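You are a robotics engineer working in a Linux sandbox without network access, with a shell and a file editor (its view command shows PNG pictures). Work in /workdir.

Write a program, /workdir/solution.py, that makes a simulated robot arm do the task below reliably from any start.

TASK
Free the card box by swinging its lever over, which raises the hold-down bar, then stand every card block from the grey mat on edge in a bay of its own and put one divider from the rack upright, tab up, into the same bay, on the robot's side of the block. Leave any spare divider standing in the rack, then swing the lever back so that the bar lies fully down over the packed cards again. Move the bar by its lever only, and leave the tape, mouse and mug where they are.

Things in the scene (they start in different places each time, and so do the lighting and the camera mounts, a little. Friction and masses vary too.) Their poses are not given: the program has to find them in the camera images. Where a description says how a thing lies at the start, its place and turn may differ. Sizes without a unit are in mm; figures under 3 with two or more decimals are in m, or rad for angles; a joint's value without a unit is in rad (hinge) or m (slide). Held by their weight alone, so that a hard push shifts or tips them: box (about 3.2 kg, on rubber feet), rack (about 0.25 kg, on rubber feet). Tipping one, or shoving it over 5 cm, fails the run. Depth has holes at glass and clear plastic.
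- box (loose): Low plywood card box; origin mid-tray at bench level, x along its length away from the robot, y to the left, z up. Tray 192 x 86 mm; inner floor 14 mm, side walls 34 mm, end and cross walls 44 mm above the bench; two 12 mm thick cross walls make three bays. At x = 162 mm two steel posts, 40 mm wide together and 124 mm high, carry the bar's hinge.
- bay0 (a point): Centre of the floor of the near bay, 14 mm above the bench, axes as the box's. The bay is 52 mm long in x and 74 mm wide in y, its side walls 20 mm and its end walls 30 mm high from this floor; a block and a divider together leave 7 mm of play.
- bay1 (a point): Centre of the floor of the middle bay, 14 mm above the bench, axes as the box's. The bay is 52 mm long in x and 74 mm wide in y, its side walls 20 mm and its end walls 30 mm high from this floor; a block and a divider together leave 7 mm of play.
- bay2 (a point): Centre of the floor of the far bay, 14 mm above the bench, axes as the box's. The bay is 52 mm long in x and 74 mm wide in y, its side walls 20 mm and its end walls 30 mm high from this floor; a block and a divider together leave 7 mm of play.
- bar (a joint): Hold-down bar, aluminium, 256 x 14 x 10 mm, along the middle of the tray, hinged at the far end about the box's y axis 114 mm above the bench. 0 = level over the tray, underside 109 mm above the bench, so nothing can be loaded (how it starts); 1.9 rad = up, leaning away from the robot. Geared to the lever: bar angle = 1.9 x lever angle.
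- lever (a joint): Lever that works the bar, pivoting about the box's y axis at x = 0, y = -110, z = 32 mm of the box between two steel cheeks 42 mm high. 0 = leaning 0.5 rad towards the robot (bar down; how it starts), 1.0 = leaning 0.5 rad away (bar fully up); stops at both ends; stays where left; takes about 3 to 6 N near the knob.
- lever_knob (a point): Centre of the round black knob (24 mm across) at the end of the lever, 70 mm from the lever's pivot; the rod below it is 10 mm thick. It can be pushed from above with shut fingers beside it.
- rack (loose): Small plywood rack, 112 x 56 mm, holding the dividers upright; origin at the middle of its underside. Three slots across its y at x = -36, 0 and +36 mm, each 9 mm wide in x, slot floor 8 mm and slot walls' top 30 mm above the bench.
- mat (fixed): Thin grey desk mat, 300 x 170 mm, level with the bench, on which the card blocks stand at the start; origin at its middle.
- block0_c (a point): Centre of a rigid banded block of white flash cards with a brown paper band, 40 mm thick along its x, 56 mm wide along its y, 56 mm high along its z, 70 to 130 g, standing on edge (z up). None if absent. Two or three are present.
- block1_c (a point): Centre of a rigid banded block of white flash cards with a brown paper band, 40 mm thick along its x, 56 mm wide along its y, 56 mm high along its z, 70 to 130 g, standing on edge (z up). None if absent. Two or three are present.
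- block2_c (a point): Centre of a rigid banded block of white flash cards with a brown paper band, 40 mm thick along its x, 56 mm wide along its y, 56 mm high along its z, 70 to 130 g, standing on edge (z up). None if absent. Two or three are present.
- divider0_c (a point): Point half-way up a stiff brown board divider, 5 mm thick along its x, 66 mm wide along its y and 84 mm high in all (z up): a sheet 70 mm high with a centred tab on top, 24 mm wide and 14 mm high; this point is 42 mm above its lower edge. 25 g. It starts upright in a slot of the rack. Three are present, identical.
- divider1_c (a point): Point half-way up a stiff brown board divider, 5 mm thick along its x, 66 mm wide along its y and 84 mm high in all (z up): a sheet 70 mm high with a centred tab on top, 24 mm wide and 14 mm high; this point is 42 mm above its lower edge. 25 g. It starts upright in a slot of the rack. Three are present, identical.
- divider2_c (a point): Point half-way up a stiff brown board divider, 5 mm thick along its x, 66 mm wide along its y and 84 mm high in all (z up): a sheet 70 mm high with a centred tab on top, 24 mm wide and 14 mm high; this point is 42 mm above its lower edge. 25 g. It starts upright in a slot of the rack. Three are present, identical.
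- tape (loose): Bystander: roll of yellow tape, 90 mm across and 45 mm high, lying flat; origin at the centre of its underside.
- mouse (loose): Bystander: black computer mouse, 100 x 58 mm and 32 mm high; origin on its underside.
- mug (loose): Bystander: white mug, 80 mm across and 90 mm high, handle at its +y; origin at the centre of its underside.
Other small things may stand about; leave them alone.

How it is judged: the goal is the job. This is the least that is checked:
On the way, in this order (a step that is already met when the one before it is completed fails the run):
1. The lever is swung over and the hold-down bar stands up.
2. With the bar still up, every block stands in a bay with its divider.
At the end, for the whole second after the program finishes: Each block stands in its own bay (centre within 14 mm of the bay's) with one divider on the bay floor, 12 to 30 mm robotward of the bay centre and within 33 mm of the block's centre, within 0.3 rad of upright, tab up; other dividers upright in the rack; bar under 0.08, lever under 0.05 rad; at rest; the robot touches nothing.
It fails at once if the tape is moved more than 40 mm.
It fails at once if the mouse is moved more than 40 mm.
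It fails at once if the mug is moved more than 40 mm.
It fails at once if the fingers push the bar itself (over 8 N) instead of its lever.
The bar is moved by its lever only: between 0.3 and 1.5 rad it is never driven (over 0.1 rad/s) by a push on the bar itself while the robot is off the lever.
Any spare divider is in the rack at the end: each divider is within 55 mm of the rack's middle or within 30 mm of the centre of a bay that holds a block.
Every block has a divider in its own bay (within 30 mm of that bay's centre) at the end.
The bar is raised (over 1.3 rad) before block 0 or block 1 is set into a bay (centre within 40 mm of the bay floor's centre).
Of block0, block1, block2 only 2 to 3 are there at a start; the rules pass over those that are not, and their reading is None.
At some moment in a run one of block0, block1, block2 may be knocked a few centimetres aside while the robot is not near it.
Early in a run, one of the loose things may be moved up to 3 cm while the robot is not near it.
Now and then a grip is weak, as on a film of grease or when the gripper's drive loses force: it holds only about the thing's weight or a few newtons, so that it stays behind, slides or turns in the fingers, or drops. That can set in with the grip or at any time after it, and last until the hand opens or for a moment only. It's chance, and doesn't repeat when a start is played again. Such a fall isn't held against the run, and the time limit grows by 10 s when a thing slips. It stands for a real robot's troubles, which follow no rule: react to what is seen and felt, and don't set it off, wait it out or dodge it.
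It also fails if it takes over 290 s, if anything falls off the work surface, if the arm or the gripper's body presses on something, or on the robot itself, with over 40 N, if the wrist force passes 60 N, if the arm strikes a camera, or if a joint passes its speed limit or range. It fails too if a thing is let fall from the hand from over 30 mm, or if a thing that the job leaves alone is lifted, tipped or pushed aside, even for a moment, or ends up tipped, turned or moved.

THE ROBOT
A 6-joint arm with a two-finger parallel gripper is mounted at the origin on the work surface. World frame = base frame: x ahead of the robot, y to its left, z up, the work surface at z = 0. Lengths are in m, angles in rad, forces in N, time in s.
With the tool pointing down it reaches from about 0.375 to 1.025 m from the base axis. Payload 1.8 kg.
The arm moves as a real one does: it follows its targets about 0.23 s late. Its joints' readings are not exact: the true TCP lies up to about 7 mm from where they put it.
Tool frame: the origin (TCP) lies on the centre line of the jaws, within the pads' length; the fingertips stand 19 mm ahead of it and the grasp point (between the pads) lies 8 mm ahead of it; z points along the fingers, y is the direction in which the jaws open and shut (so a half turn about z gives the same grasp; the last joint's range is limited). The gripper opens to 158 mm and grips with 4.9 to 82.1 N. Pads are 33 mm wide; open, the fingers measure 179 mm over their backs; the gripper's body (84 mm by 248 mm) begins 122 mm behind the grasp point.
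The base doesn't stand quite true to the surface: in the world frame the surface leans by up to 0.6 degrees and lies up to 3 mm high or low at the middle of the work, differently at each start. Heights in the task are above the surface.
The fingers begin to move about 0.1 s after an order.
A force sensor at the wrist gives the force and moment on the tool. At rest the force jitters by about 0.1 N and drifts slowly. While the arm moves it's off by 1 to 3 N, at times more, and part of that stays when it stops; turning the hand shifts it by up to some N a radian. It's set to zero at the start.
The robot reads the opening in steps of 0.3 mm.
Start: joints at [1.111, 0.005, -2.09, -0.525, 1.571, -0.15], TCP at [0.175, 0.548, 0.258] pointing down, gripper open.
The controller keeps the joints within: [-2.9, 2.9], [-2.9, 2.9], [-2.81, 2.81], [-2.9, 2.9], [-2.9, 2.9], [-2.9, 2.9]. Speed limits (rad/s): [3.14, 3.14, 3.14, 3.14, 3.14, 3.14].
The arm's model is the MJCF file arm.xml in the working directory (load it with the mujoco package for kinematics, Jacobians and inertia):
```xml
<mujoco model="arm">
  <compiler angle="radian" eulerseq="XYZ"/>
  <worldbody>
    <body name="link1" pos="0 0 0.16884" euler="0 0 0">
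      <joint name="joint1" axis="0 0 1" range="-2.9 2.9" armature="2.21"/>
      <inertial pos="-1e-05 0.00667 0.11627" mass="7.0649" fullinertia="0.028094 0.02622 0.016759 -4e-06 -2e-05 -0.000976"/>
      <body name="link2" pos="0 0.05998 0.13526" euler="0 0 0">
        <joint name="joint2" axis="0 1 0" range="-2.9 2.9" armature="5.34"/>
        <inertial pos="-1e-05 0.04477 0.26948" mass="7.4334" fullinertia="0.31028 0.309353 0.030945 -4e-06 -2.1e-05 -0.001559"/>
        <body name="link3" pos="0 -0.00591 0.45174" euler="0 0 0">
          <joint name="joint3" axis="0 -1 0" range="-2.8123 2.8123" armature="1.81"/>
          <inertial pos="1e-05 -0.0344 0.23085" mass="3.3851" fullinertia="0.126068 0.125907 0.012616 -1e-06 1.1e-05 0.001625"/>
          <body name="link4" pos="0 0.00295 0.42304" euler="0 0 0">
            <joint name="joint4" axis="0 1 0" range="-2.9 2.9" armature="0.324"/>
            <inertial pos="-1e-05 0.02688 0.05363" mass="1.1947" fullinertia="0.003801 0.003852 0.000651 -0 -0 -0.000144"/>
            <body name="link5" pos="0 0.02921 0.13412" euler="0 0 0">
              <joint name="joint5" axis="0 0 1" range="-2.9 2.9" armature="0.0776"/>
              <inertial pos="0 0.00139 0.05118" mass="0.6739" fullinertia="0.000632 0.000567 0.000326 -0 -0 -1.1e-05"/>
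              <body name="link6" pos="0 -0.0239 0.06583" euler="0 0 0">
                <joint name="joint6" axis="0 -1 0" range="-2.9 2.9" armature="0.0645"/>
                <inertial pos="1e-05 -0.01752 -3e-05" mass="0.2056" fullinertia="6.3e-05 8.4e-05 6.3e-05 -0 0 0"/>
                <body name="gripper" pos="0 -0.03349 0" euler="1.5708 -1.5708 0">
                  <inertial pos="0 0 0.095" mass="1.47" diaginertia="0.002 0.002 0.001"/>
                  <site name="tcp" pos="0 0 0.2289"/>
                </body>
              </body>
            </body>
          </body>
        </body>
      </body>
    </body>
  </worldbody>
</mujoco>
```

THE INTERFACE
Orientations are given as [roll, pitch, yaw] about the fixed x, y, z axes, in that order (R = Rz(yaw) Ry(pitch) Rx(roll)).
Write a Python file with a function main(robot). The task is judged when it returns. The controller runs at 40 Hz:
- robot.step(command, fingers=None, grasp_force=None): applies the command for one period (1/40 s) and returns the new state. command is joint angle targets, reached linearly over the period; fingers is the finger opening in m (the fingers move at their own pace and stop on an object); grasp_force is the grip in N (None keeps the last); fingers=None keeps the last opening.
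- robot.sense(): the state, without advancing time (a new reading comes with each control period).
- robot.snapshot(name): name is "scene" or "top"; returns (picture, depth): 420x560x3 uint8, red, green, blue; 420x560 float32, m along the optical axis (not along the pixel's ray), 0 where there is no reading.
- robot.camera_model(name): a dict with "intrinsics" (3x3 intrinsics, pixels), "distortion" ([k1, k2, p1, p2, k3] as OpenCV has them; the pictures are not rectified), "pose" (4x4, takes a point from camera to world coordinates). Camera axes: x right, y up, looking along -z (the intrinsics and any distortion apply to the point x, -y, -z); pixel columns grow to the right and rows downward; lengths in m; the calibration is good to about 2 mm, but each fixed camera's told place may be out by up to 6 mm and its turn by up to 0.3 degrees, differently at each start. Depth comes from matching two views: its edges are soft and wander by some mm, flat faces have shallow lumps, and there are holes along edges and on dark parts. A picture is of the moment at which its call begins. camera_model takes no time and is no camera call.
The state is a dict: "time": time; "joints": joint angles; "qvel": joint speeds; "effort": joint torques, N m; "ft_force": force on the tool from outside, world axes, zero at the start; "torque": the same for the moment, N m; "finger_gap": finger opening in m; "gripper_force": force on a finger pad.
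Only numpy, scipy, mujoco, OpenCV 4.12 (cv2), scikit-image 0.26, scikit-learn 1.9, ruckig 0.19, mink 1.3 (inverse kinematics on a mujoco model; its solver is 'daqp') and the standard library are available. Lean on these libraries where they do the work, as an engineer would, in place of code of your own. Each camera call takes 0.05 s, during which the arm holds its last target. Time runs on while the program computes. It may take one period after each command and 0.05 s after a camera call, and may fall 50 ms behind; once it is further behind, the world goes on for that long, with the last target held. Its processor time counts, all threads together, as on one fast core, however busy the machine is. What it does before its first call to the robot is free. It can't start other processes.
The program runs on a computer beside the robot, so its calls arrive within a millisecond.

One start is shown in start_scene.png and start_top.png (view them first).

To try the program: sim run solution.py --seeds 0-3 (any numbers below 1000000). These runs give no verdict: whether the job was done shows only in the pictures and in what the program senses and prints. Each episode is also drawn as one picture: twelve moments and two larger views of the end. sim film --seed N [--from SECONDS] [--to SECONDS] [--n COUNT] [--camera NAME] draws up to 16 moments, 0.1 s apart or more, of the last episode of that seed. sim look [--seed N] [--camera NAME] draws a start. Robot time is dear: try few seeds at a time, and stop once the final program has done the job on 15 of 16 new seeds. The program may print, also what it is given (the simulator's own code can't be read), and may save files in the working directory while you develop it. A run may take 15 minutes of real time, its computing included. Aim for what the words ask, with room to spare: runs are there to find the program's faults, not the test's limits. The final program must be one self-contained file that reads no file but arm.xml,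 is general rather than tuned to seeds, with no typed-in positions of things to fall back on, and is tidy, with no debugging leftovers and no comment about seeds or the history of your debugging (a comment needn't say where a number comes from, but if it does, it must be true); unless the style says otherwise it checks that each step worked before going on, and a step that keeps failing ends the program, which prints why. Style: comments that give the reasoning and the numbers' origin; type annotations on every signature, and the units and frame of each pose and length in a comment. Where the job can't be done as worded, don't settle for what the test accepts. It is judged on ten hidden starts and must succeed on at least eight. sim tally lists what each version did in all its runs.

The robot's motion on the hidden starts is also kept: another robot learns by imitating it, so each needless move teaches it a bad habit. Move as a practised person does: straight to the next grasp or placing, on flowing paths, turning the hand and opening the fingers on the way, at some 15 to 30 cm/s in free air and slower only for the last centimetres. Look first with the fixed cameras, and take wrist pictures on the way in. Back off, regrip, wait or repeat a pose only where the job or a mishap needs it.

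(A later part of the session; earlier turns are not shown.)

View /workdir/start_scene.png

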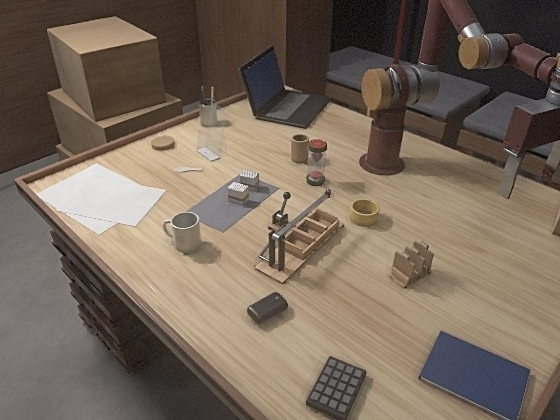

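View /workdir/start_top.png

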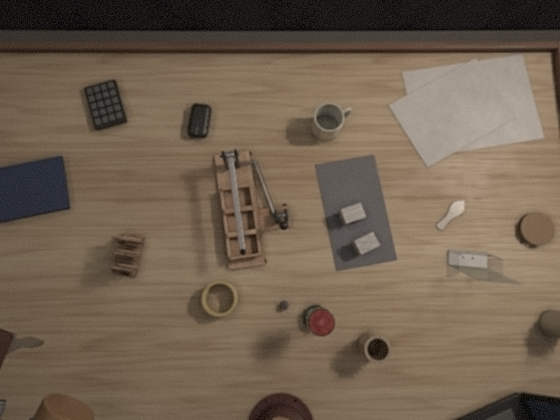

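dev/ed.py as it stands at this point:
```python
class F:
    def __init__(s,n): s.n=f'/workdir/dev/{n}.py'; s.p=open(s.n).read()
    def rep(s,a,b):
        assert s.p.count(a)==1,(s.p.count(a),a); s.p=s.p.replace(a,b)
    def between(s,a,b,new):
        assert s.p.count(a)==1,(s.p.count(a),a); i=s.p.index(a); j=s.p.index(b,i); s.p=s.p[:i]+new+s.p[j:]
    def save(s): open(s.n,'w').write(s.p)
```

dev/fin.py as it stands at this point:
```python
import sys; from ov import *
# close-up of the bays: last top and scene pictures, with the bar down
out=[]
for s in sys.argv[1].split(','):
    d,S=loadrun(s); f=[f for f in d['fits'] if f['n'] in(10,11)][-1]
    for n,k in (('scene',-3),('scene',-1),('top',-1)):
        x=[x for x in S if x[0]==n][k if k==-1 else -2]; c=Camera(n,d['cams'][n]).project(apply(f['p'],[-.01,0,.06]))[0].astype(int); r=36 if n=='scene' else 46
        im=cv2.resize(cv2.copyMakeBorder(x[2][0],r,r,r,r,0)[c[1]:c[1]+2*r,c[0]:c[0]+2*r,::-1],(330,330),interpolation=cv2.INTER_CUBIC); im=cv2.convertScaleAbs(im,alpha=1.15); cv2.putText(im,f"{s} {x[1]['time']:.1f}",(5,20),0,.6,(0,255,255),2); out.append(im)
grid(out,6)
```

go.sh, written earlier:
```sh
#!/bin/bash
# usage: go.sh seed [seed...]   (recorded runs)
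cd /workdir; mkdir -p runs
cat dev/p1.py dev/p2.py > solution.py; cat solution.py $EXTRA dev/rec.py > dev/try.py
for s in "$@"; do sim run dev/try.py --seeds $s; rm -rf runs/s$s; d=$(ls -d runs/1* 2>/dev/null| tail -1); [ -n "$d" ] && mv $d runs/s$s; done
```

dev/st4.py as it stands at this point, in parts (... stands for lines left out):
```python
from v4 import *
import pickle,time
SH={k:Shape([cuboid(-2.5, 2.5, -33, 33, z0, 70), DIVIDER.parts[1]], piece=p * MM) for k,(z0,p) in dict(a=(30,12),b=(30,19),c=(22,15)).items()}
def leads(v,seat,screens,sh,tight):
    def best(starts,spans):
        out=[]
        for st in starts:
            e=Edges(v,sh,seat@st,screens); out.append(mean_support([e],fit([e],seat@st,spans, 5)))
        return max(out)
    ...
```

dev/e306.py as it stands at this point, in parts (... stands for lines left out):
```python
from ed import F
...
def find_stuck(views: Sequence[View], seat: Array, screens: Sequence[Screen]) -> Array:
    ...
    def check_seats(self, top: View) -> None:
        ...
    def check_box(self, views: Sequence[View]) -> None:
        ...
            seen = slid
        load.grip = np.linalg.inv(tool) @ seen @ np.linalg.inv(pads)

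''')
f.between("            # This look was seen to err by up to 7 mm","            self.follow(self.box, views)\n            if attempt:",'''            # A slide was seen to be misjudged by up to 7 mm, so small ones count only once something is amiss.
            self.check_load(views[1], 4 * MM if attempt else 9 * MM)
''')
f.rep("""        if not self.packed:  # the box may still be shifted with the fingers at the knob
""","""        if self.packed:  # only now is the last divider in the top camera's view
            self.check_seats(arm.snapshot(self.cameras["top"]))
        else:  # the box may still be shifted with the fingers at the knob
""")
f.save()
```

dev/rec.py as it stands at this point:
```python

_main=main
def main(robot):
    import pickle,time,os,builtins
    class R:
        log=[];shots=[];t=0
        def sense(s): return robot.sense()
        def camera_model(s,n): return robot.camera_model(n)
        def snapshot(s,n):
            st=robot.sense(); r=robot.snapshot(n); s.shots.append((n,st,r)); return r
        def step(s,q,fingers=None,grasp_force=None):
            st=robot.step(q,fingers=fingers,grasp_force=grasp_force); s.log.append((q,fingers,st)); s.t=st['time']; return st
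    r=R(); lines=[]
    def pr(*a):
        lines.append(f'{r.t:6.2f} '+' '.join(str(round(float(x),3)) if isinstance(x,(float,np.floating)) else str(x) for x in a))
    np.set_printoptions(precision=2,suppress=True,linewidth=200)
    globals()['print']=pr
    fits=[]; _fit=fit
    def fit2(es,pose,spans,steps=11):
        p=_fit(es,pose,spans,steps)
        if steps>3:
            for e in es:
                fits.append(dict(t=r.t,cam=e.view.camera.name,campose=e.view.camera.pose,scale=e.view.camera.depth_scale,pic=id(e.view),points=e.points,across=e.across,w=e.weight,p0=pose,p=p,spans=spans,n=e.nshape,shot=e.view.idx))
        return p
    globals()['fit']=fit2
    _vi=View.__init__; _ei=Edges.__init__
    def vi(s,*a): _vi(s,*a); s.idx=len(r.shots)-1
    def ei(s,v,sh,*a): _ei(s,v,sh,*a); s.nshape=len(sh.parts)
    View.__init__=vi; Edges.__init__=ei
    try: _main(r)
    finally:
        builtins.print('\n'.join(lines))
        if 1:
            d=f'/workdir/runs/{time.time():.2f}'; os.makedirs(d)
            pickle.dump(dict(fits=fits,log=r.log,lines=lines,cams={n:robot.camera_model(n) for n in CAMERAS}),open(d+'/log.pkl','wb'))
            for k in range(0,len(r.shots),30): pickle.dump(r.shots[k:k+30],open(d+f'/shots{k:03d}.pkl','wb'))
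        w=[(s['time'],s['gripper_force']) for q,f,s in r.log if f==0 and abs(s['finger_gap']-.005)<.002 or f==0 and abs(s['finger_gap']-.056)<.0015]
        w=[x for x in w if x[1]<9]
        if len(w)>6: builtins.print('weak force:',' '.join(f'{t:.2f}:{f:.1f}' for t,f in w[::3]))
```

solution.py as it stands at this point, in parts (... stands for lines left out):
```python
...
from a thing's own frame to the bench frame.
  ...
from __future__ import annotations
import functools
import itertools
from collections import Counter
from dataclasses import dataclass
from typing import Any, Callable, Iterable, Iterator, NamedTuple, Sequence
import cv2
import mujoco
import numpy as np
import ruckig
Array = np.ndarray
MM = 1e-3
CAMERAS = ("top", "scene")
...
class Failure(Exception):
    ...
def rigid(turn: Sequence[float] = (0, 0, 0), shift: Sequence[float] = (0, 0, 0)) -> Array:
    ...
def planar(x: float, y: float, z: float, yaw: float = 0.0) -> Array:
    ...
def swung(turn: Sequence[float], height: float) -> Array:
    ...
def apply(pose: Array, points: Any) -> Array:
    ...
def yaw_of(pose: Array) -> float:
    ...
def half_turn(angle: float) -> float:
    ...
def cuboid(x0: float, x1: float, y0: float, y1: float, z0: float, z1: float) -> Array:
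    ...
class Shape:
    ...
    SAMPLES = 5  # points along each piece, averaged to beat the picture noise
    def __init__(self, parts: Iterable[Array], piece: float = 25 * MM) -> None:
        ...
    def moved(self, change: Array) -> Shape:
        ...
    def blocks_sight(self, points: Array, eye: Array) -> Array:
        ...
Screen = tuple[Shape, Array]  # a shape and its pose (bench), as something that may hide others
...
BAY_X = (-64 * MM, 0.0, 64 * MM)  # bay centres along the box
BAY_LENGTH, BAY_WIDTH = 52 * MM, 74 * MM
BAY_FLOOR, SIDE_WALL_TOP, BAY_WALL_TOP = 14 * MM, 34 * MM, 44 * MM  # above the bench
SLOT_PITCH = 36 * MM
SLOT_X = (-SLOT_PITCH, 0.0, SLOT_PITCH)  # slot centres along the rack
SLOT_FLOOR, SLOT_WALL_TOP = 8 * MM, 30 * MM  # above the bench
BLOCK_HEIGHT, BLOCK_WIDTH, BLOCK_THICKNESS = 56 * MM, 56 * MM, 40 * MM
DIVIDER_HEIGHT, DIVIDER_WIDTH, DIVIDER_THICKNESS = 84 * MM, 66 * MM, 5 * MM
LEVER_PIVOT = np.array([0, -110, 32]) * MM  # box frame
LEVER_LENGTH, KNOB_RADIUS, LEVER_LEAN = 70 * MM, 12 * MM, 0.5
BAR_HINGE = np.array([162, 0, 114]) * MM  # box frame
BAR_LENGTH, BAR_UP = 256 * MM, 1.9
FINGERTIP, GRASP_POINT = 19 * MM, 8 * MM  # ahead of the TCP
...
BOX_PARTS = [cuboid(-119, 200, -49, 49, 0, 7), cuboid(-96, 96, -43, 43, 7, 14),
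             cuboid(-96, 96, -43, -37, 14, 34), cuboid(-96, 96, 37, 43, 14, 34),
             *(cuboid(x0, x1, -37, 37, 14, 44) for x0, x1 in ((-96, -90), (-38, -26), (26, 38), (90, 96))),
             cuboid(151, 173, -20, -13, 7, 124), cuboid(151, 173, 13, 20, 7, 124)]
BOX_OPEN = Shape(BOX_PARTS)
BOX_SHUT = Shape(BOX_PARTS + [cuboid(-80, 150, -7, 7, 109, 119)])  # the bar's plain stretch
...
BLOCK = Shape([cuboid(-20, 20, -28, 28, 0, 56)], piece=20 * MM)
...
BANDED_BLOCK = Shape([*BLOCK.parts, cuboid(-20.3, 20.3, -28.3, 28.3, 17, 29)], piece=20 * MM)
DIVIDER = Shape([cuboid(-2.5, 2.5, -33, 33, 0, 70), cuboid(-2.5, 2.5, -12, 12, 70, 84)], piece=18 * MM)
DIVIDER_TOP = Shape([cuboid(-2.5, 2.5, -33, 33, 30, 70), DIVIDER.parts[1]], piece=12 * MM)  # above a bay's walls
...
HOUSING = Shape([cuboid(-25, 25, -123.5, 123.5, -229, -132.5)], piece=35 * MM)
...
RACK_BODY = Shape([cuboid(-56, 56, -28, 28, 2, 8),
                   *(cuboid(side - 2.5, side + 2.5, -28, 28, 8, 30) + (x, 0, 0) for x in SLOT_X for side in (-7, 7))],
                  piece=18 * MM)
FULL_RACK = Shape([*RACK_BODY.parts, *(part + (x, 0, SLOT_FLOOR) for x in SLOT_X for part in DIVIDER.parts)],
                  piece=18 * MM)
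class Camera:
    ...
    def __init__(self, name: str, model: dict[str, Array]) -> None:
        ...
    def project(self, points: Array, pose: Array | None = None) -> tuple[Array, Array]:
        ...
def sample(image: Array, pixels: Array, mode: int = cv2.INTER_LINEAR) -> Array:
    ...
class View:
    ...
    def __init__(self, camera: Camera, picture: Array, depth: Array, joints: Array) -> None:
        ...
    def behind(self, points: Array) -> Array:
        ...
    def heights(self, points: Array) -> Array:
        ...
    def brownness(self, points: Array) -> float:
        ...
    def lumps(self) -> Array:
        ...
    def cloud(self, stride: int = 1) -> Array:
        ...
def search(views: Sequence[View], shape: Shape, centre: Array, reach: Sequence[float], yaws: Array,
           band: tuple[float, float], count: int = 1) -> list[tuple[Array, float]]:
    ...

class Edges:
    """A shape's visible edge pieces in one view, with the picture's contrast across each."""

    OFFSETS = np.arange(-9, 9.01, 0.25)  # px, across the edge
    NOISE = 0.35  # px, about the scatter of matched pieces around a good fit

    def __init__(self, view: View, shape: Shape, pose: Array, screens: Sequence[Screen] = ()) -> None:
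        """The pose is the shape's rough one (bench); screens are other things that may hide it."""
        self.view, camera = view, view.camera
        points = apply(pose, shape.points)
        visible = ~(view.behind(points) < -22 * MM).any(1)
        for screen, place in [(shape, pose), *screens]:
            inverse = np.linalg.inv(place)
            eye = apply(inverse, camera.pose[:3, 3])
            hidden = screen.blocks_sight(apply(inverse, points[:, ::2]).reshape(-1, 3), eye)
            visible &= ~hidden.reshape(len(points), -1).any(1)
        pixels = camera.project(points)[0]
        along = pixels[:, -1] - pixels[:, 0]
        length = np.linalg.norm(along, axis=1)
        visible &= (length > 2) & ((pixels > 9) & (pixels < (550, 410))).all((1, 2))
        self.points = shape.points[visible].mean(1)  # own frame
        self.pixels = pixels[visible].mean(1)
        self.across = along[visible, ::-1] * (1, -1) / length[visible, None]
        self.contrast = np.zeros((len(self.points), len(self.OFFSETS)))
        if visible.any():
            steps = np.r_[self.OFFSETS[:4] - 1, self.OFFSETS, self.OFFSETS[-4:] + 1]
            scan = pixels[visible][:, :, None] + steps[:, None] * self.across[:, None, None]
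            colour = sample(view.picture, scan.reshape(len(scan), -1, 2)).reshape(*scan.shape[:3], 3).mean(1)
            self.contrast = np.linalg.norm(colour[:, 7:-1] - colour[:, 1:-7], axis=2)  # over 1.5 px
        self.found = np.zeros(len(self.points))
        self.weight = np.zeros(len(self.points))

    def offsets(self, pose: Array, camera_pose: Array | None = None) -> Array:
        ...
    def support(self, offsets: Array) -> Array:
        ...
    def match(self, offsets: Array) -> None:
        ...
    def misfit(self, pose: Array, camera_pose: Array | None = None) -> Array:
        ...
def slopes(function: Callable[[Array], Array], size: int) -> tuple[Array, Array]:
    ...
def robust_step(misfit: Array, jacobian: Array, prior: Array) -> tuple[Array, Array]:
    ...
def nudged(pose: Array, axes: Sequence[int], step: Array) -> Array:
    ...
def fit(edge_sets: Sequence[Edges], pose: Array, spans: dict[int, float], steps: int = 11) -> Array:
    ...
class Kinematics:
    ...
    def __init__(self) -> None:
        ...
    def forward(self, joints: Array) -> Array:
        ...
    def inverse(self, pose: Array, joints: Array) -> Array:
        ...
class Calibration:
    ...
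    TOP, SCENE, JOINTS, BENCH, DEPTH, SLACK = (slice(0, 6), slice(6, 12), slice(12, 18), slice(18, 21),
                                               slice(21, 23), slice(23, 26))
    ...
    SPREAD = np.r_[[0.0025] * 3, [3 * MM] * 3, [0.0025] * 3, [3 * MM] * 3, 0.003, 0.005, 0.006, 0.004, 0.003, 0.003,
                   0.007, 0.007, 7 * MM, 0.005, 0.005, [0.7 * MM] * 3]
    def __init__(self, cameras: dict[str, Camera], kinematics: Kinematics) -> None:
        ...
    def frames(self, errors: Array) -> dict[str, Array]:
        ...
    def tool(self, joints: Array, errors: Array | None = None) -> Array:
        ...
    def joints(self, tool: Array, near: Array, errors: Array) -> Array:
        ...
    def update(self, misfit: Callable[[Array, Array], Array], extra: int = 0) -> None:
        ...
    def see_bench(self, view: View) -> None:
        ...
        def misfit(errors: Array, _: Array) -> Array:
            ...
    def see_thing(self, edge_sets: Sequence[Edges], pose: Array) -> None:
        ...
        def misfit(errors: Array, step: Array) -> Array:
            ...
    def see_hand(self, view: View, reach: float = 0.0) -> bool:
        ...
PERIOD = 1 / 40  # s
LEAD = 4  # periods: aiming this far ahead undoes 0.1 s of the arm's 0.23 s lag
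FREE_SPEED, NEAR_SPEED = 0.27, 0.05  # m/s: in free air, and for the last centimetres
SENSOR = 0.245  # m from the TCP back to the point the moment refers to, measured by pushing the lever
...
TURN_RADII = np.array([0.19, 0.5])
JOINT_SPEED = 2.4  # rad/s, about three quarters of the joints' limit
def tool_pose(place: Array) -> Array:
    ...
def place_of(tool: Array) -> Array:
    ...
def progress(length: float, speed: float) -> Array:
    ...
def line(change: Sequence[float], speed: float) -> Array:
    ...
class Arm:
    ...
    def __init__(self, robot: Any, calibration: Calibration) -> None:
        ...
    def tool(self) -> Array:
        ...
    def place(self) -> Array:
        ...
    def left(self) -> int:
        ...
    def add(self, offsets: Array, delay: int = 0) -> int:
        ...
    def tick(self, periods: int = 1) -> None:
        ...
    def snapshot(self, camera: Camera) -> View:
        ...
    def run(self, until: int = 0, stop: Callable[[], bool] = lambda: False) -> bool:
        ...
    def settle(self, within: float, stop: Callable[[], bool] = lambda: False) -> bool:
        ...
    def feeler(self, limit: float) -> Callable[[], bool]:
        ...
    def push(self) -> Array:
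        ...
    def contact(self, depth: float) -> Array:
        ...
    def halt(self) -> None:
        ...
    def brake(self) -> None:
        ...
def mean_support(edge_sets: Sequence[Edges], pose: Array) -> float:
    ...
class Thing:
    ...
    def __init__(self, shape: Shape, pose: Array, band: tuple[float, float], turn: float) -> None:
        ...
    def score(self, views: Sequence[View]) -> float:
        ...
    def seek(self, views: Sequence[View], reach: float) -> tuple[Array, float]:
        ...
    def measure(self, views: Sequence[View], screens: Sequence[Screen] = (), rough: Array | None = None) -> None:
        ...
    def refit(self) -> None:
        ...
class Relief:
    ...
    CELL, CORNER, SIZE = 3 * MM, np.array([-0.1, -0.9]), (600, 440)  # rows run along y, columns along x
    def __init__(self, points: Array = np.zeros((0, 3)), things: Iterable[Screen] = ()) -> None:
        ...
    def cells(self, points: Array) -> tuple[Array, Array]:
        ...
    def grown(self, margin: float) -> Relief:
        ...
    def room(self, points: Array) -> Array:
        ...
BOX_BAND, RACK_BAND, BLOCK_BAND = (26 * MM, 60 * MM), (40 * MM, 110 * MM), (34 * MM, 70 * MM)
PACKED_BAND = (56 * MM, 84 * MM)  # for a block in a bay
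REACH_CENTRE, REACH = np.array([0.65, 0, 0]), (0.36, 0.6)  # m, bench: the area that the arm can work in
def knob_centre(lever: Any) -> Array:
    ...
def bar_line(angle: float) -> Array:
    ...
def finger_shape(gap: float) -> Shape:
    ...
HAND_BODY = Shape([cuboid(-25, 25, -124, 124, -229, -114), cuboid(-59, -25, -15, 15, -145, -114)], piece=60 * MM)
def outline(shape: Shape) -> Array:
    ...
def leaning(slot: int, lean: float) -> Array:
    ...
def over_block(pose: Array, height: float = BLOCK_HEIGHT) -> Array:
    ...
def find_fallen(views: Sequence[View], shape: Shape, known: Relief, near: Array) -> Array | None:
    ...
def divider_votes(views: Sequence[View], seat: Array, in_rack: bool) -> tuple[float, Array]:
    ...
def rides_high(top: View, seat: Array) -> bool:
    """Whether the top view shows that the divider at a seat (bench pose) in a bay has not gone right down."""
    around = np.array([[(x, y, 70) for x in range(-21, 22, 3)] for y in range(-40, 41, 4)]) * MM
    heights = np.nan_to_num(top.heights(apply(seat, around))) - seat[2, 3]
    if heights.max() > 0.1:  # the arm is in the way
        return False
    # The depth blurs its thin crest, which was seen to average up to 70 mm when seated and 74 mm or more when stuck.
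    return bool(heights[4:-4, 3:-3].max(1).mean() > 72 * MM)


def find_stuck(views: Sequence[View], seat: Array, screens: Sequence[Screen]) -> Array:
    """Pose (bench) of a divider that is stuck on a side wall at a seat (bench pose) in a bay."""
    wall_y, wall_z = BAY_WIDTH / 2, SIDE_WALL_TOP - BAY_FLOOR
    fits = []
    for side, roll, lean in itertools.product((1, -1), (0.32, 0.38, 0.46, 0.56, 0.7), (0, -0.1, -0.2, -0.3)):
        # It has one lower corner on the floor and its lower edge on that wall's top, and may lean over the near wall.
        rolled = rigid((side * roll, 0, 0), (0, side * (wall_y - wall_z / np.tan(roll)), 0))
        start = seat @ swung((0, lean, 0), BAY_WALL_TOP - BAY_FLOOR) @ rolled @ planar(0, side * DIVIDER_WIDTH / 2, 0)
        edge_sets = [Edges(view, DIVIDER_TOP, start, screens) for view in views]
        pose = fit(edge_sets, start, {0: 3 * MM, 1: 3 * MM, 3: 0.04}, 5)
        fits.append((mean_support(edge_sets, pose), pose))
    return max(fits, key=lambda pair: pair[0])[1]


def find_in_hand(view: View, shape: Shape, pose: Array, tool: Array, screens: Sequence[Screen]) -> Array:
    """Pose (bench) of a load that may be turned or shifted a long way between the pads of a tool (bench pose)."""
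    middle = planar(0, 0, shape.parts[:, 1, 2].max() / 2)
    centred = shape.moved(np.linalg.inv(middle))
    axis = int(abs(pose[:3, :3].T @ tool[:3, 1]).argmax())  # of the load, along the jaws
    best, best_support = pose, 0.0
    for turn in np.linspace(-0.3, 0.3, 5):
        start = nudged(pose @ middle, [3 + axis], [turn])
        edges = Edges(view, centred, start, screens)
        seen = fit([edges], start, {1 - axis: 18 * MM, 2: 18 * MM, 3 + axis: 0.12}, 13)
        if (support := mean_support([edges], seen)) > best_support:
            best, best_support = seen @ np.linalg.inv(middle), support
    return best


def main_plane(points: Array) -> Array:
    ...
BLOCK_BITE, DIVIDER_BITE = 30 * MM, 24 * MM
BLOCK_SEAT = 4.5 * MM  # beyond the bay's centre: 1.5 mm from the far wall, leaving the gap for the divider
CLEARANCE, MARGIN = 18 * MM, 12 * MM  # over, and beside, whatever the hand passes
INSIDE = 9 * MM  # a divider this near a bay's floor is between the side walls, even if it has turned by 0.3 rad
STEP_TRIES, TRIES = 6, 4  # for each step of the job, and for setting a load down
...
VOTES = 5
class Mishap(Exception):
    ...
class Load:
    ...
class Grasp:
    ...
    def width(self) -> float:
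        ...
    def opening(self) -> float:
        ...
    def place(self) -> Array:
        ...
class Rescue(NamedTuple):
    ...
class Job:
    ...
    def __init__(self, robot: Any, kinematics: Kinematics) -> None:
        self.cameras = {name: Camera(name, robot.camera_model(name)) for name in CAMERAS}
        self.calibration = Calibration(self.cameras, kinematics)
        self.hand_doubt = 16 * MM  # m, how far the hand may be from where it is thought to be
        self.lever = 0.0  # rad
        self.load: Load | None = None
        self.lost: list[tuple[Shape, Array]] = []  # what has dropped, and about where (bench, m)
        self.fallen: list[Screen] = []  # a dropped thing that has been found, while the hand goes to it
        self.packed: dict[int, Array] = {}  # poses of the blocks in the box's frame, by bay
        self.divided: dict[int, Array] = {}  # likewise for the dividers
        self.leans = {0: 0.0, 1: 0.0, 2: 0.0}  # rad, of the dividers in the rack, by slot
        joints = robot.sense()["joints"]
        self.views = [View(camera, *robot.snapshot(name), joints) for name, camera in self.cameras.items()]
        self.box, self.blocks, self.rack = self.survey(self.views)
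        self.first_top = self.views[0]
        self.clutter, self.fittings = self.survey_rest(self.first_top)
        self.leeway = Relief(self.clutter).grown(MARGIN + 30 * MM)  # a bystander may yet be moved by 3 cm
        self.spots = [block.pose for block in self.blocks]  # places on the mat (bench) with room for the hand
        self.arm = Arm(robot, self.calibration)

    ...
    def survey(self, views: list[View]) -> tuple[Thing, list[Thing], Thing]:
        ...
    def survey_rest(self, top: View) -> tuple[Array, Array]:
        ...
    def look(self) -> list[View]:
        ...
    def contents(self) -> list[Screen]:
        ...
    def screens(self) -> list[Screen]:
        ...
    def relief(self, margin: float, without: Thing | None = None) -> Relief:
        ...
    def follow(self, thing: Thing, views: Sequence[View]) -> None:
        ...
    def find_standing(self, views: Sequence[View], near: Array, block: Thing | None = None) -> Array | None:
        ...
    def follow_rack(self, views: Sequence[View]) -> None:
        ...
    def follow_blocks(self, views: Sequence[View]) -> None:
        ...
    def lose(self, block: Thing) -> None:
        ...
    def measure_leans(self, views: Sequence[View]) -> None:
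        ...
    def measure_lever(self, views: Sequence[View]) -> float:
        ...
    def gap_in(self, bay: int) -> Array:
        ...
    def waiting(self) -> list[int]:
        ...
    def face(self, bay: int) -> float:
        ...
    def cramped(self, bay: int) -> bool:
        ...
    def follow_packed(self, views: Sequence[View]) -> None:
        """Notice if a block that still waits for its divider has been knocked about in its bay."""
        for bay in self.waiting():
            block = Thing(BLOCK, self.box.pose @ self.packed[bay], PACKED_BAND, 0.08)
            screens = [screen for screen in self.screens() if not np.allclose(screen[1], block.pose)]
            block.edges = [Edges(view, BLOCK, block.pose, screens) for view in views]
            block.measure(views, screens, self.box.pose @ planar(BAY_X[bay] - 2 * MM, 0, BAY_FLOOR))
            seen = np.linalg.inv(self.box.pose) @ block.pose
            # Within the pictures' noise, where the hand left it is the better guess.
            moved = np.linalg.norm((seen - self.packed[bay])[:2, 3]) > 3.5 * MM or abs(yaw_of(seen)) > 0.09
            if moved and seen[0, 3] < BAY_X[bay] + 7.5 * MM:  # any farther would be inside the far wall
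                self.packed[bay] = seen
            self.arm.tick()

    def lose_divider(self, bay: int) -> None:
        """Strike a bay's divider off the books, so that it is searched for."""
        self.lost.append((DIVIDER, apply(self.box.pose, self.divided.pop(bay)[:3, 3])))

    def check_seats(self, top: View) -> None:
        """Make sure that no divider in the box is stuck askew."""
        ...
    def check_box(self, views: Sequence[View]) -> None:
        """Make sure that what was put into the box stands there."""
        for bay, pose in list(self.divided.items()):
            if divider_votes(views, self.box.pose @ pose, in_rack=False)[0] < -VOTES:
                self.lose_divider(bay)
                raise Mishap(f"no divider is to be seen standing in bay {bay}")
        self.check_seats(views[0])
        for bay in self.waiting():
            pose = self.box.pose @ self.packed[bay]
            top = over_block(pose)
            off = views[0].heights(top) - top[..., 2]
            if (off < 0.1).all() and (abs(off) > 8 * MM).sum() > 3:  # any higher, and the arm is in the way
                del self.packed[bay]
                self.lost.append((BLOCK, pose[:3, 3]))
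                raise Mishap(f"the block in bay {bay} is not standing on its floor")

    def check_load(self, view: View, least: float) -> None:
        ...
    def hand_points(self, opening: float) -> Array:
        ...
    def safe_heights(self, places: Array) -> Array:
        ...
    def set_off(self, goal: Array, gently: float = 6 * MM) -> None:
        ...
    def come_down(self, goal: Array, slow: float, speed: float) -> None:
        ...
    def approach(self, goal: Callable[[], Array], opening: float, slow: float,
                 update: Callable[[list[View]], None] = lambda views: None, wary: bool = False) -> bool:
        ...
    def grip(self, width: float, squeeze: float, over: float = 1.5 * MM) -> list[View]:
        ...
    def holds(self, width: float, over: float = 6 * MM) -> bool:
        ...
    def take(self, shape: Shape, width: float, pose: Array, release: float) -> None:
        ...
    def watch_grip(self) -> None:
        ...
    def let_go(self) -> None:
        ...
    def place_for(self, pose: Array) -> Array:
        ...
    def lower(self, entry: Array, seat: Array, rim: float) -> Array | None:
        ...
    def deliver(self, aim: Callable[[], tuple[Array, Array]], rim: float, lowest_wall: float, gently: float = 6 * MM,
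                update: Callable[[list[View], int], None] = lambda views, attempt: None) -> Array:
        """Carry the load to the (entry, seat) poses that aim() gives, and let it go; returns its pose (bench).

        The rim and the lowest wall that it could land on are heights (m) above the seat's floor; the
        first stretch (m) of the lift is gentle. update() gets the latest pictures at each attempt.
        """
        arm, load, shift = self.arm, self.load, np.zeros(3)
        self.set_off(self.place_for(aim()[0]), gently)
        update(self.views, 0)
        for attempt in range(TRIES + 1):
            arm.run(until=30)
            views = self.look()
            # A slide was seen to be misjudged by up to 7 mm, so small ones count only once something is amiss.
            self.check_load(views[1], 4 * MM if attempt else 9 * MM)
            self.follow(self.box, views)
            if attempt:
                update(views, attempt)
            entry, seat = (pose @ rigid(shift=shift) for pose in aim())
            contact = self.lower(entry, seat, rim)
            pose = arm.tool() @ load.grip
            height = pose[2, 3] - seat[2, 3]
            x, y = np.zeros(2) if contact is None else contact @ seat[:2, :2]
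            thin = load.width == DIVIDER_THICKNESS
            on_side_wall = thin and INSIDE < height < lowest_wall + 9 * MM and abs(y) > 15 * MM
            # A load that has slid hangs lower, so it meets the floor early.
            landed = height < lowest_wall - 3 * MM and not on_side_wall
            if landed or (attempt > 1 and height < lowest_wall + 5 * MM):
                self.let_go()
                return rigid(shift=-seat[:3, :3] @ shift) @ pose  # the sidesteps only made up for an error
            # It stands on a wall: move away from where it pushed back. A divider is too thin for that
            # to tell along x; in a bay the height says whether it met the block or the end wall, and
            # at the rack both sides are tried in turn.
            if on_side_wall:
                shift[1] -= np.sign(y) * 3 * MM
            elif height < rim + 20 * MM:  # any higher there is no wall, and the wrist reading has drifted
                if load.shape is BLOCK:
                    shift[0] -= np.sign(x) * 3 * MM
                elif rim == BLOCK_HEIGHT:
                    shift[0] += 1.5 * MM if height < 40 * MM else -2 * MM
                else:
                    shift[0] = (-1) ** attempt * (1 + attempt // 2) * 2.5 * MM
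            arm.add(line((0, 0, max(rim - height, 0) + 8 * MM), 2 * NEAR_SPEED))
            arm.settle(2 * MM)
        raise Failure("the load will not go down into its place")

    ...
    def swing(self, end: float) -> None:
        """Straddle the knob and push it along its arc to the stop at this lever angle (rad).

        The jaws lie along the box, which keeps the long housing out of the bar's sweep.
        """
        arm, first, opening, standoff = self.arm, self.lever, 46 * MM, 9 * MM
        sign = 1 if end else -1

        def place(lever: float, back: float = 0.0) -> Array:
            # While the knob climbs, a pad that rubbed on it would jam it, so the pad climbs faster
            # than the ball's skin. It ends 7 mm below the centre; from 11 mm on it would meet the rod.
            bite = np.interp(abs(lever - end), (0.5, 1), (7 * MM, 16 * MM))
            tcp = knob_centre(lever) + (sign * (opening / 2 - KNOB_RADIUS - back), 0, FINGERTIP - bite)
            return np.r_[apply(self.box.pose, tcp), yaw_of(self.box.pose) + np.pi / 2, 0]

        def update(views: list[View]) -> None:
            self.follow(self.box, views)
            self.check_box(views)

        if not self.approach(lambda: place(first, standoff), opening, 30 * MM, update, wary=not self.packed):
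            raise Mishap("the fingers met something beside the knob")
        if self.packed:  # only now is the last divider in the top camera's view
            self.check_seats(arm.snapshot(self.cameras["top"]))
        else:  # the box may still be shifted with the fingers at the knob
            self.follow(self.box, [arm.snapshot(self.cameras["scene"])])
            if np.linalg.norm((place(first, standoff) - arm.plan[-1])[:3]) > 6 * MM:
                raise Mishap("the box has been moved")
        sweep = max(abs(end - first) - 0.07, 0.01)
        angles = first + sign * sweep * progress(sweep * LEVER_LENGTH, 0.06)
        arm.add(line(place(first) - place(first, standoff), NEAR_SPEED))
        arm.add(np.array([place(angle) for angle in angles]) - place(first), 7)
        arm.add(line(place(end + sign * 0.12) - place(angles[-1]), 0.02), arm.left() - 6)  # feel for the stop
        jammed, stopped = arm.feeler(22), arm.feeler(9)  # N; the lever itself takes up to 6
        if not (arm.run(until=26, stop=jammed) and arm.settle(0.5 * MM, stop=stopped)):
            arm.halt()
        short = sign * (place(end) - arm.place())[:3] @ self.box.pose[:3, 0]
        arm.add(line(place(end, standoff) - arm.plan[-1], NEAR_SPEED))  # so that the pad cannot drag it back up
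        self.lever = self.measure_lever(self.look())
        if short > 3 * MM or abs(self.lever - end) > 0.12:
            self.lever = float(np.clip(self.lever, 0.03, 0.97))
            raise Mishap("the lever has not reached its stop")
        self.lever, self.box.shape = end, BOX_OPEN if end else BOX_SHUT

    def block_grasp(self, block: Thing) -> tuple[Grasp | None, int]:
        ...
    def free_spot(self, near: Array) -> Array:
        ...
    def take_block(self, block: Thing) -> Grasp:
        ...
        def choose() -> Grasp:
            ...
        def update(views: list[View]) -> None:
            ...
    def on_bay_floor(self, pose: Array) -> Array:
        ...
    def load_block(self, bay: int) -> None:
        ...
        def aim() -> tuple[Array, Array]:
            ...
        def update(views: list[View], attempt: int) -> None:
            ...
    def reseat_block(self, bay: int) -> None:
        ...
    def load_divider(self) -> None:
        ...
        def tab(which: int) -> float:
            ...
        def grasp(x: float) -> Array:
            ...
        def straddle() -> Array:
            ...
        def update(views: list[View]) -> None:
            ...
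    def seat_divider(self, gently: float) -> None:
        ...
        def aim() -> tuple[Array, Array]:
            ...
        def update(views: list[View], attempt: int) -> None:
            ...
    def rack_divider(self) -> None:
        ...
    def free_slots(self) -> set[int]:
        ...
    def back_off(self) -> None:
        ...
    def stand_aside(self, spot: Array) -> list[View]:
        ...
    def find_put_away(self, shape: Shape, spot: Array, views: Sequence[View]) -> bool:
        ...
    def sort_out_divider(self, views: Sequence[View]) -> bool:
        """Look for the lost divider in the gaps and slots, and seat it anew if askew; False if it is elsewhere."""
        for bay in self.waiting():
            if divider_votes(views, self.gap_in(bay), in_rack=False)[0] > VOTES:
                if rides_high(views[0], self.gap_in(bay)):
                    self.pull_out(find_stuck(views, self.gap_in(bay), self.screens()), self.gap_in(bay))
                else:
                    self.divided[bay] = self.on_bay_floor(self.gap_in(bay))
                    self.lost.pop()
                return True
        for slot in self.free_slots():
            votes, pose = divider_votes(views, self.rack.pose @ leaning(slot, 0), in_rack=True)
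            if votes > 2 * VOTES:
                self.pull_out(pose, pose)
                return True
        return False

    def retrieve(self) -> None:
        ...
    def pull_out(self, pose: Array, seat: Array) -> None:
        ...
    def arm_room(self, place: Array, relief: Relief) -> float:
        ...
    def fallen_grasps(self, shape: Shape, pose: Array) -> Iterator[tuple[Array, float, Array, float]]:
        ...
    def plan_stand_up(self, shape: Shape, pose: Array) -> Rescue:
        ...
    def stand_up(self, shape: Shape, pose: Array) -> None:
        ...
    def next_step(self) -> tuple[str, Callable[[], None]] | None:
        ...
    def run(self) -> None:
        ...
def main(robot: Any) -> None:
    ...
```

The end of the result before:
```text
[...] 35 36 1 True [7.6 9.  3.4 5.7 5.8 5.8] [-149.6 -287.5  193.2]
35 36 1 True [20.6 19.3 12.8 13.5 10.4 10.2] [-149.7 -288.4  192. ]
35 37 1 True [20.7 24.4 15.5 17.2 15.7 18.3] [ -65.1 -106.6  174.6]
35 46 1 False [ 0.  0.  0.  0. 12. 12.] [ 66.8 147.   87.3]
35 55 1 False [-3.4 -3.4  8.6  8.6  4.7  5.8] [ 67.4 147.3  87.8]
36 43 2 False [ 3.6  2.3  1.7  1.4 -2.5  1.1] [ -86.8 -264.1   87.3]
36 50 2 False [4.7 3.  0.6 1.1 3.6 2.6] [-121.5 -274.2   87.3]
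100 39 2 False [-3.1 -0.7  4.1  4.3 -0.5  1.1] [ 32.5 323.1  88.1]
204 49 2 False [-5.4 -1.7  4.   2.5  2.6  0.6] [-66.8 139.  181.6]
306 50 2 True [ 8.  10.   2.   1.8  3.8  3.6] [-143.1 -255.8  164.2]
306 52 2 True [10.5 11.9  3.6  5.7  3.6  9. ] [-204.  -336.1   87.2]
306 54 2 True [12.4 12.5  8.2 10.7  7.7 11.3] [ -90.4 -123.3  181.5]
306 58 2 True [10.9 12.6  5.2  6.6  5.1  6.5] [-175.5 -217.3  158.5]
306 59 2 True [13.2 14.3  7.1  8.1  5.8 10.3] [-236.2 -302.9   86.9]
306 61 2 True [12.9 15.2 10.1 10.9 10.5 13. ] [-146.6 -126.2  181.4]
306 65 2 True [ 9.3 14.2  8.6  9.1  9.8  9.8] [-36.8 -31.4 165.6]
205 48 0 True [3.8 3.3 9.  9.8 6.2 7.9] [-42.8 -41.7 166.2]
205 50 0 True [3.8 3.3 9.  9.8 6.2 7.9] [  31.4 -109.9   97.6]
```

```bash
cd /workdir/dev; python - <<'E'
p=open('st4.py').read()
p=p.replace("SH={k:Shape([cuboid(-2.5, 2.5, -33, 33, z0, 70), DIVIDER.parts[1]], piece=p * MM) for k,(z0,p) in dict(a=(30,12),b=(30,19),c=(22,15)).items()}",
"""import inspect
exec(inspect.getsource(Edges).replace('length > 2','length > 1'))
SH={k:Shape([cuboid(-2.5, 2.5, -33, 33, z0, 70), DIVIDER.parts[1]], piece=p * MM) for k,(z0,p) in dict(a=(30,12),b=(22,12),c=(30,8)).items()}""")
open('st5.py','w').write(p)
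E
python st5.py
```

```text
238 0.04761446294642856
[[-5.2 -4.  -4.8 -3.2 -6.6 -5.6]
 [ 1.   2.3  1.6  3.3 -0.3  2.2]
 [ 3.2  4.9  4.   5.4  3.5  6.1]
 [ 5.9  8.7 17.7 17.7 17.7 17.7]]
2 36 2 False [-2.2  0.9  0.1  4.6 -3.6  2. ] [ -50.7 -535.9   89. ]
2 41 2 False [ 0.7  3.4 -0.4  3.4  3.7  4.5] [ -30.2 -135.8  179.3]
2 47 2 False [ 0.6  1.5  4.   4.5 -0.1  2.9] [ -86.3 -525.8   87.6]
2 50 2 False [4.2 6.2 4.2 4.5 2.1 3.3] [ -83.5 -137.5  180.2]
2 53 2 False [ 1.8  2.8  3.3  3.9 -0.3  2.4] [-39.8 -34.4 151.7]
4 35 2 False [1.3 1.3 1.2 2.2 1.6 4.3] [  12.1 -115.7  151.3]
4 36 2 False [ 0.4 -0.2 -0.1  0.5 -0.6  3.7] [ -16.5 -218.3   87.5]
4 38 2 False [-0.1  3.9  0.7  4.  -1.7  6.9] [ -14.7 -147.2  178.6]
4 41 2 False [5.9 8.7 6.4 9.5 0.4 9.3] [ -35.2 -126.   144.6]
4 42 2 False [-3.9  1.1  1.6  3.  -2.   5. ] [ -51.8 -224.9   87.6]
4 47 2 False [0.  4.7 2.6 6.9 1.5 3.9] [-38.8 -39.6 151.9]
5 36 0 True [7.3 7.8 0.2 1.8 4.1 4.6] [-42.6 -34.1 164.6]
25 47 0 False [-2.3  5.3 -3.7  3.1 -1.6  0.3] [  31.2 -109.7  185.2]
25 47 0 False [-0.1  5.5 -2.6 -0.7 -0.5 -1.7] [  31.1 -109.7  185.9]
28 38 2 False [ 0.1  1.4  2.6  5.6 -3.5 -1.1] [  46.  -307.2   87.6]
28 46 2 False [ 2.4  3.   3.4  4.1 -2.1 -2.6] [  36.4 -231.2  166.8]
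28 51 2 False [ 0.9  2.  -0.4  4.9 -5.  -0.2] [  10.9 -134.   181.3]
28 54 2 False [ 0.4  3.8 -0.1  1.3 -2.4  0. ] [   6.4 -228.1  167.4]
28 56 2 False [ 1.4  1.6  2.7  3.7 -1.3 -1. ] [  16.8 -328.6   87.2]
28 61 2 False [ 1.3  2.2  0.   4.  -0.5  0.1] [-43.9 -35.2 165. ]
31 38 2 False [-2.1 -1.  -0.5  5.3 -5.2 -0.4] [ -23.8 -322.4   87.3]
31 44 2 False [-0.4  3.8 -0.2  4.  -1.7 -1.2] [ -46.8 -220.2  158.3]
31 45 2 False [-2.7  1.8  2.6  4.2 -2.5  1.6] [ -59.2 -319.5   87.4]
31 47 2 False [ 2.   2.9  2.9  1.2 -0.2  3.5] [ -66.6 -147.5  181.5]
34 58 0 False [-2.3 -0.8  2.5  4.9 -1.5  1. ] [-39.1 -42.3 164.3]
35 35 1 True [7.6 9.  5.7 6.9 8.9 9.9] [-149.1 -286.4  194.2]
35 36 1 True [7.6 9.  5.7 6.9 8.9 9.9] [-149.6 -287.5  193.2]
35 36 1 True [20.6 19.3 15.8 14.9 15.3 15.9] [-149.7 -288.4  192. ]
35 37 1 True [21.  21.5 16.9 18.3 17.1 20.4] [ -65.1 -106.6  174.6]
35 46 1 False [ 0.   0.  17.7 17.7 17.7 17.7] [ 66.8 147.   87.3]
35 55 1 False [ 3.1  3.1  7.4  9.9 12.1 12.3] [ 67.4 147.3  87.8]
36 41 2 False [ 2.5  3.8 -0.6  5.  -2.7  2.6] [ -39.6 -174.4  166.5]
36 44 2 False [-1.9  3.6 -1.5  4.6 -1.7  2.7] [ -53.5 -142.7  180.6]
36 48 2 False [ 0.2  3.  -0.5  4.2 -2.3  1.6] [ -82.3 -176.7  158.4]
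100 37 2 False [ 3.3  1.2 -1.6  0.5  3.4  4.3] [ 39.  214.  160.3]
100 39 2 False [1.9 3.5 5.2 4.9 1.2 2.8] [ 32.5 323.1  88.1]
100 41 2 False [ 3.8  4.4 -0.2  2.7  1.8  1.8] [  6.3 150.3 204.1]
100 45 2 False [1.4 6.2 0.3 1.6 4.7 4.8] [  0.8 212.6 159.5]
100 46 2 False [-1.1  3.9  2.2  4.4 -0.4  4.3] [  5.5 315.4  88.2]
100 48 2 False [3.3 1.2 1.2 1.6 2.4 5.9] [-48.1 140.4 181.9]
100 51 2 False [-0.2  1.2  0.3  1.9  4.9  6.8] [-39.2 -40.8 165.1]
306 50 2 True [ 7.   9.   6.6 10.4  5.4  7.5] [-143.1 -255.8  164.2]
306 52 2 True [ 8.6 10.1 10.  10.3  7.9 10.9] [-204.  -336.1   87.2]
306 54 2 True [10.1 10.3  9.1  8.5 10.6  9.2] [ -90.4 -123.3  181.5]
306 58 2 True [9.9 9.9 7.1 7.9 6.2 6.9] [-175.5 -217.3  158.5]
306 59 2 True [ 9.6 11.8  5.4  7.4  7.3  8.2] [-236.2 -302.9   86.9]
306 61 2 True [10.1 12.4  6.8  7.9  8.9 10.3] [-146.6 -126.2  181.4]
306 65 2 True [ 8.7 13.3  6.9  7.6  8.2  9.5] [-36.8 -31.4 165.6]
205 48 0 True [10.7 10.1  9.5 11.8  7.2  6.7] [-42.8 -41.7 166.2]
205 50 0 True [10.7 10.1  9.5 11.8  7.2  6.7] [  31.4 -109.9   97.6]
```

```bash
cd /workdir/dev; cat > e205.py <<'E'
from ed import F
f=F('p1')
f.rep('''    def __init__(self, view: View, shape: Shape, pose: Array, screens: Sequence[Screen] = ()) -> None:
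        """The pose is the shape's rough one (bench); screens are other things that may hide it."""
''','''    def __init__(self, view: View, shape: Shape, pose: Array, screens: Sequence[Screen] = (), least: float = 2) -> None:
        """The pose is the shape's rough one (bench); screens may hide it; pieces under least (px) are left out."""
''')
f.rep("(length > 2)","(length > least)")
f.save()
f=F('p2')
f.between("def find_stuck(","def find_in_hand(",'''def find_stuck(views: Sequence[View], seat: Array, screens: Sequence[Screen], lead: float) -> Array | None:
    """Pose (bench) of the divider at a seat in a bay if it is stuck on a side wall; None if it stands properly.

    Stuck poses must fit the scene picture better by the lead. That was seen to be 0.07 or more for
    stuck dividers; for seated ones it was under 0.035 in 98 of 100 looks, and never over 0.06.
    """
    wall_y, wall_z = BAY_WIDTH / 2, SIDE_WALL_TOP - BAY_FLOOR
    # Stuck, it has one lower corner on the floor and its lower edge on that wall's top.
    rolled = [rigid((side * roll, 0, 0), (0, side * (wall_y - wall_z / np.tan(roll)), 0))
              @ planar(0, side * DIVIDER_WIDTH / 2, 0) for side in (1, -1) for roll in (0.33, 0.42, 0.55)]
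    found = []
    for placings, leans in (([np.eye(4)], (0.03, -0.06, -0.15)), (rolled, (0, -0.15))):
        fits = []
        for placing, lean in itertools.product(placings, leans):
            start = seat @ swung((0, lean, 0), BAY_WALL_TOP - BAY_FLOOR) @ placing  # it may lean over the near wall
            edges = Edges(views[1], DIVIDER_TOP, start, screens, least=1)  # rolled towards the camera, its sides shrink
            pose = fit([edges], start, {0: 3 * MM, 1: 4 * MM, 3: 0.05}, 5)
            fits.append((mean_support([edges], pose), pose))
        found.append(max(fits, key=lambda pair: pair[0]))
    (proper, _), (stuck, pose) = found
    return pose if stuck > proper + lead or rides_high(views[0], seat) else None


''')
f.rep("which was seen to average up to 70 mm when seated and 74 mm or more when stuck.","which was seen to average up to 70 mm when seated, and mostly 74 mm or more if not.")
f.save()
f=F('p3')
f.rep("""                if rides_high(views[0], self.gap_in(bay)):
                    self.pull_out(find_stuck(views, self.gap_in(bay), self.screens()), self.gap_in(bay))
                else:
                    self.divided[bay] = self.on_bay_floor(self.gap_in(bay))
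                    self.lost.pop()
""","""                pose = find_stuck(views, self.gap_in(bay), self.screens(), 0.035)
                if pose is None:
                    self.divided[bay] = self.on_bay_floor(self.gap_in(bay))
                    self.inspected.add(bay)
                    self.lost.pop()
                else:
                    self.pull_out(pose, self.gap_in(bay))
""")
f.rep("""        self.leans = {0""","""        self.inspected: set[int] = set()  # the bays whose divider has passed a look with the arm out of the way
        self.leans = {0""")
f.between("    def lose_divider(","        for bay in self.waiting():\n            pose = self.box.pose @ self.packed[bay]",'''    def check_seats(self, views: Sequence[View]) -> None:
        """Make sure that no divider in the box is stuck askew."""
        for bay in self.divided.keys() - self.inspected:
            pose = self.divided.pop(bay)  # so that it does not count as hiding itself
            self.arm.tick()
            if find_stuck(views, self.gap_in(bay), self.screens(), 0.055) is not None:
                self.lost.append((DIVIDER, apply(self.box.pose, pose[:3, 3])))
                raise Mishap(f"the divider in bay {bay} looks askew")
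            self.divided[bay] = pose
            self.arm.tick()

    def check_box(self, views: Sequence[View]) -> None:
        """Make sure that what was put into the box stands there."""
        for bay, pose in list(self.divided.items()):
            if divider_votes(views, self.box.pose @ pose, in_rack=False)[0] < -VOTES:
                del self.divided[bay]
                self.lost.append((DIVIDER, apply(self.box.pose, pose[:3, 3])))
                raise Mishap(f"no divider is to be seen standing in bay {bay}")
''')
f.rep("""        if self.packed:  # only now is the last divider in the top camera's view
            self.check_seats(arm.snapshot(self.cameras["top"]))
        else:  # the box may still be shifted with the fingers at the knob
""","""        if not self.packed:  # the box may still be shifted with the fingers at the knob
""")
f.rep("""            self.follow(self.box, views)
            self.check_box(views)
""","""            self.follow(self.box, views)
            self.check_box(views)
            self.check_seats(views)
""")
f.save()
E
python e205.py; cd ..; EXTRA=dev/x_silent.py dev/go.sh 205;  awk 'length>120' solution.py; python dev/fin.py 205
```

View /workdir/pics/a.png

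```text
seed 205: stopped at 48.43 s: the program stopped with an error, or used up its computing time (48.43 s, 0.5 s of it while the program computed)
  peaks (forces smoothed over 0.04 s; joint_speed as a share of its limit): {'wrist_N': 16.81, 'joint_speed': 0.36}
  printed:
    Traceback (most recent call last):
      File "/workdir/dev/try.py", line 1940, in main
        try: _main(r)
             ~~~~~^^^
      File "/workdir/dev/try.py", line 1896, in main
        Job(robot, kinematics).run()
        ~~~~~~~~~~~~~~~~~~~~~~~~~~^^
      File "/workdir/dev/try.py", line 1881, in run
        action()
        ~~~~~~^^
      File "/workdir/dev/try.py", line 1865, in <lambda>
        return ("shutting the box", lambda: self.swing(0.0)) if self.lever > 0 else None
                                            ~~~~~~~~~~^^^^^
      File "/workdir/dev/try.py", line 1447, in swing
        if not self.approach(lambda: place(first, standoff), opening, 30 * MM, update, wary=not self.packed):
               ~~~~~~~~~~~~~^^^^^^^^^^^^^^^^^^^^^^^^^^^^^^^^^^^^^^^^^^^^^^^^^^^^^^^^^^^^^^^^^^^^^^^^^^^^^^^^
      File "/workdir/dev/try.py", line 1276, in approach
        update(self.look())
        ~~~~~~^^^^^^^^^^^^^
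      File "/workdir/dev/try.py", line 1445, in update
        self.check_seats(views)
        ~~~~~~~~~~~~~~~~^^^^^^^
      File "/workdir/dev/try.py", line 1165, in check_seats
        if find_stuck(views, self.gap_in(bay), self.screens(), 0.055) is not None:
           ~~~~~~~~~~^^^^^^^^^^^^^^^^^^^^^^^^^^^^^^^^^^^^^^^^^^^^^^^^
      File "/workdir/dev/try.py", line 860, in find_stuck
        edges = Edges(views[1], DIVIDER_TOP, start, screens, least=1)  # rolled towards the camera, its sides shrink
    TypeError: main.<locals>.ei() got an unexpected keyword argument 'least'
     47.40 INJECT silent askew
seed 205 drawn, picture: /workdir/pics/film_86_205.png
1 run
    # The depth blurs its thin crest, which was seen to average up to 70 mm when seated, and mostly 74 mm or more if not.
```

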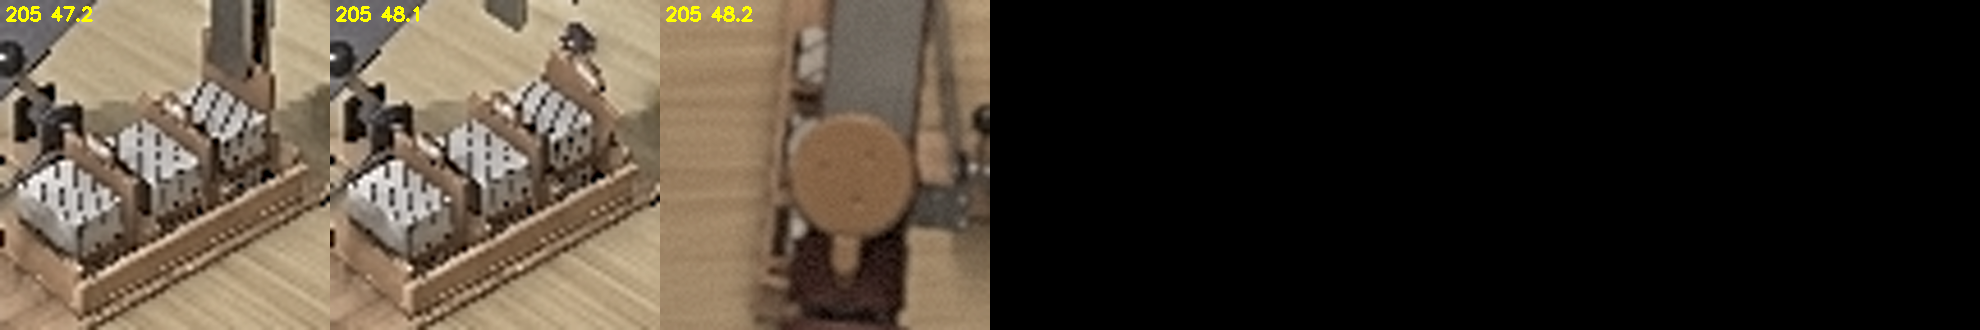

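```bash
cd /workdir/dev; sed -i 's/def ei(s,v,sh,\*a): _ei(s,v,sh,\*a)/def ei(s,v,sh,*a,**k): _ei(s,v,sh,*a,**k)/' rec.py; python - <<'E'
from ed import F
f=F('p2'); f.rep("# The depth blurs its thin crest, which was seen to average up to 70 mm when seated, and mostly 74 mm or more if not.","# The depth blurs its thin crest, which was seen to average 70 mm at most when seated."); f.save()
E
cd ..; EXTRA=dev/x_silent.py dev/go.sh 205;  awk 'length>120' solution.py; python dev/fin.py 205
```

View /workdir/pics/a.png

```text
seed 205: ran (66.02 s, 0.79 s of it while the program computed)
  peaks (forces smoothed over 0.04 s; joint_speed as a share of its limit): {'wrist_N': 16.48, 'joint_speed': 0.37}
  printed:
     48.52 INJECT silent askew
     49.54 While shutting the box: the divider in bay 0 looks askew.
     64.63 Done: the box is packed and shut.
    weak force: 36.79:4.7 57.06:6.4 57.13:1.9
seed 205 drawn, picture: /workdir/pics/film_87_205.png
1 run
```

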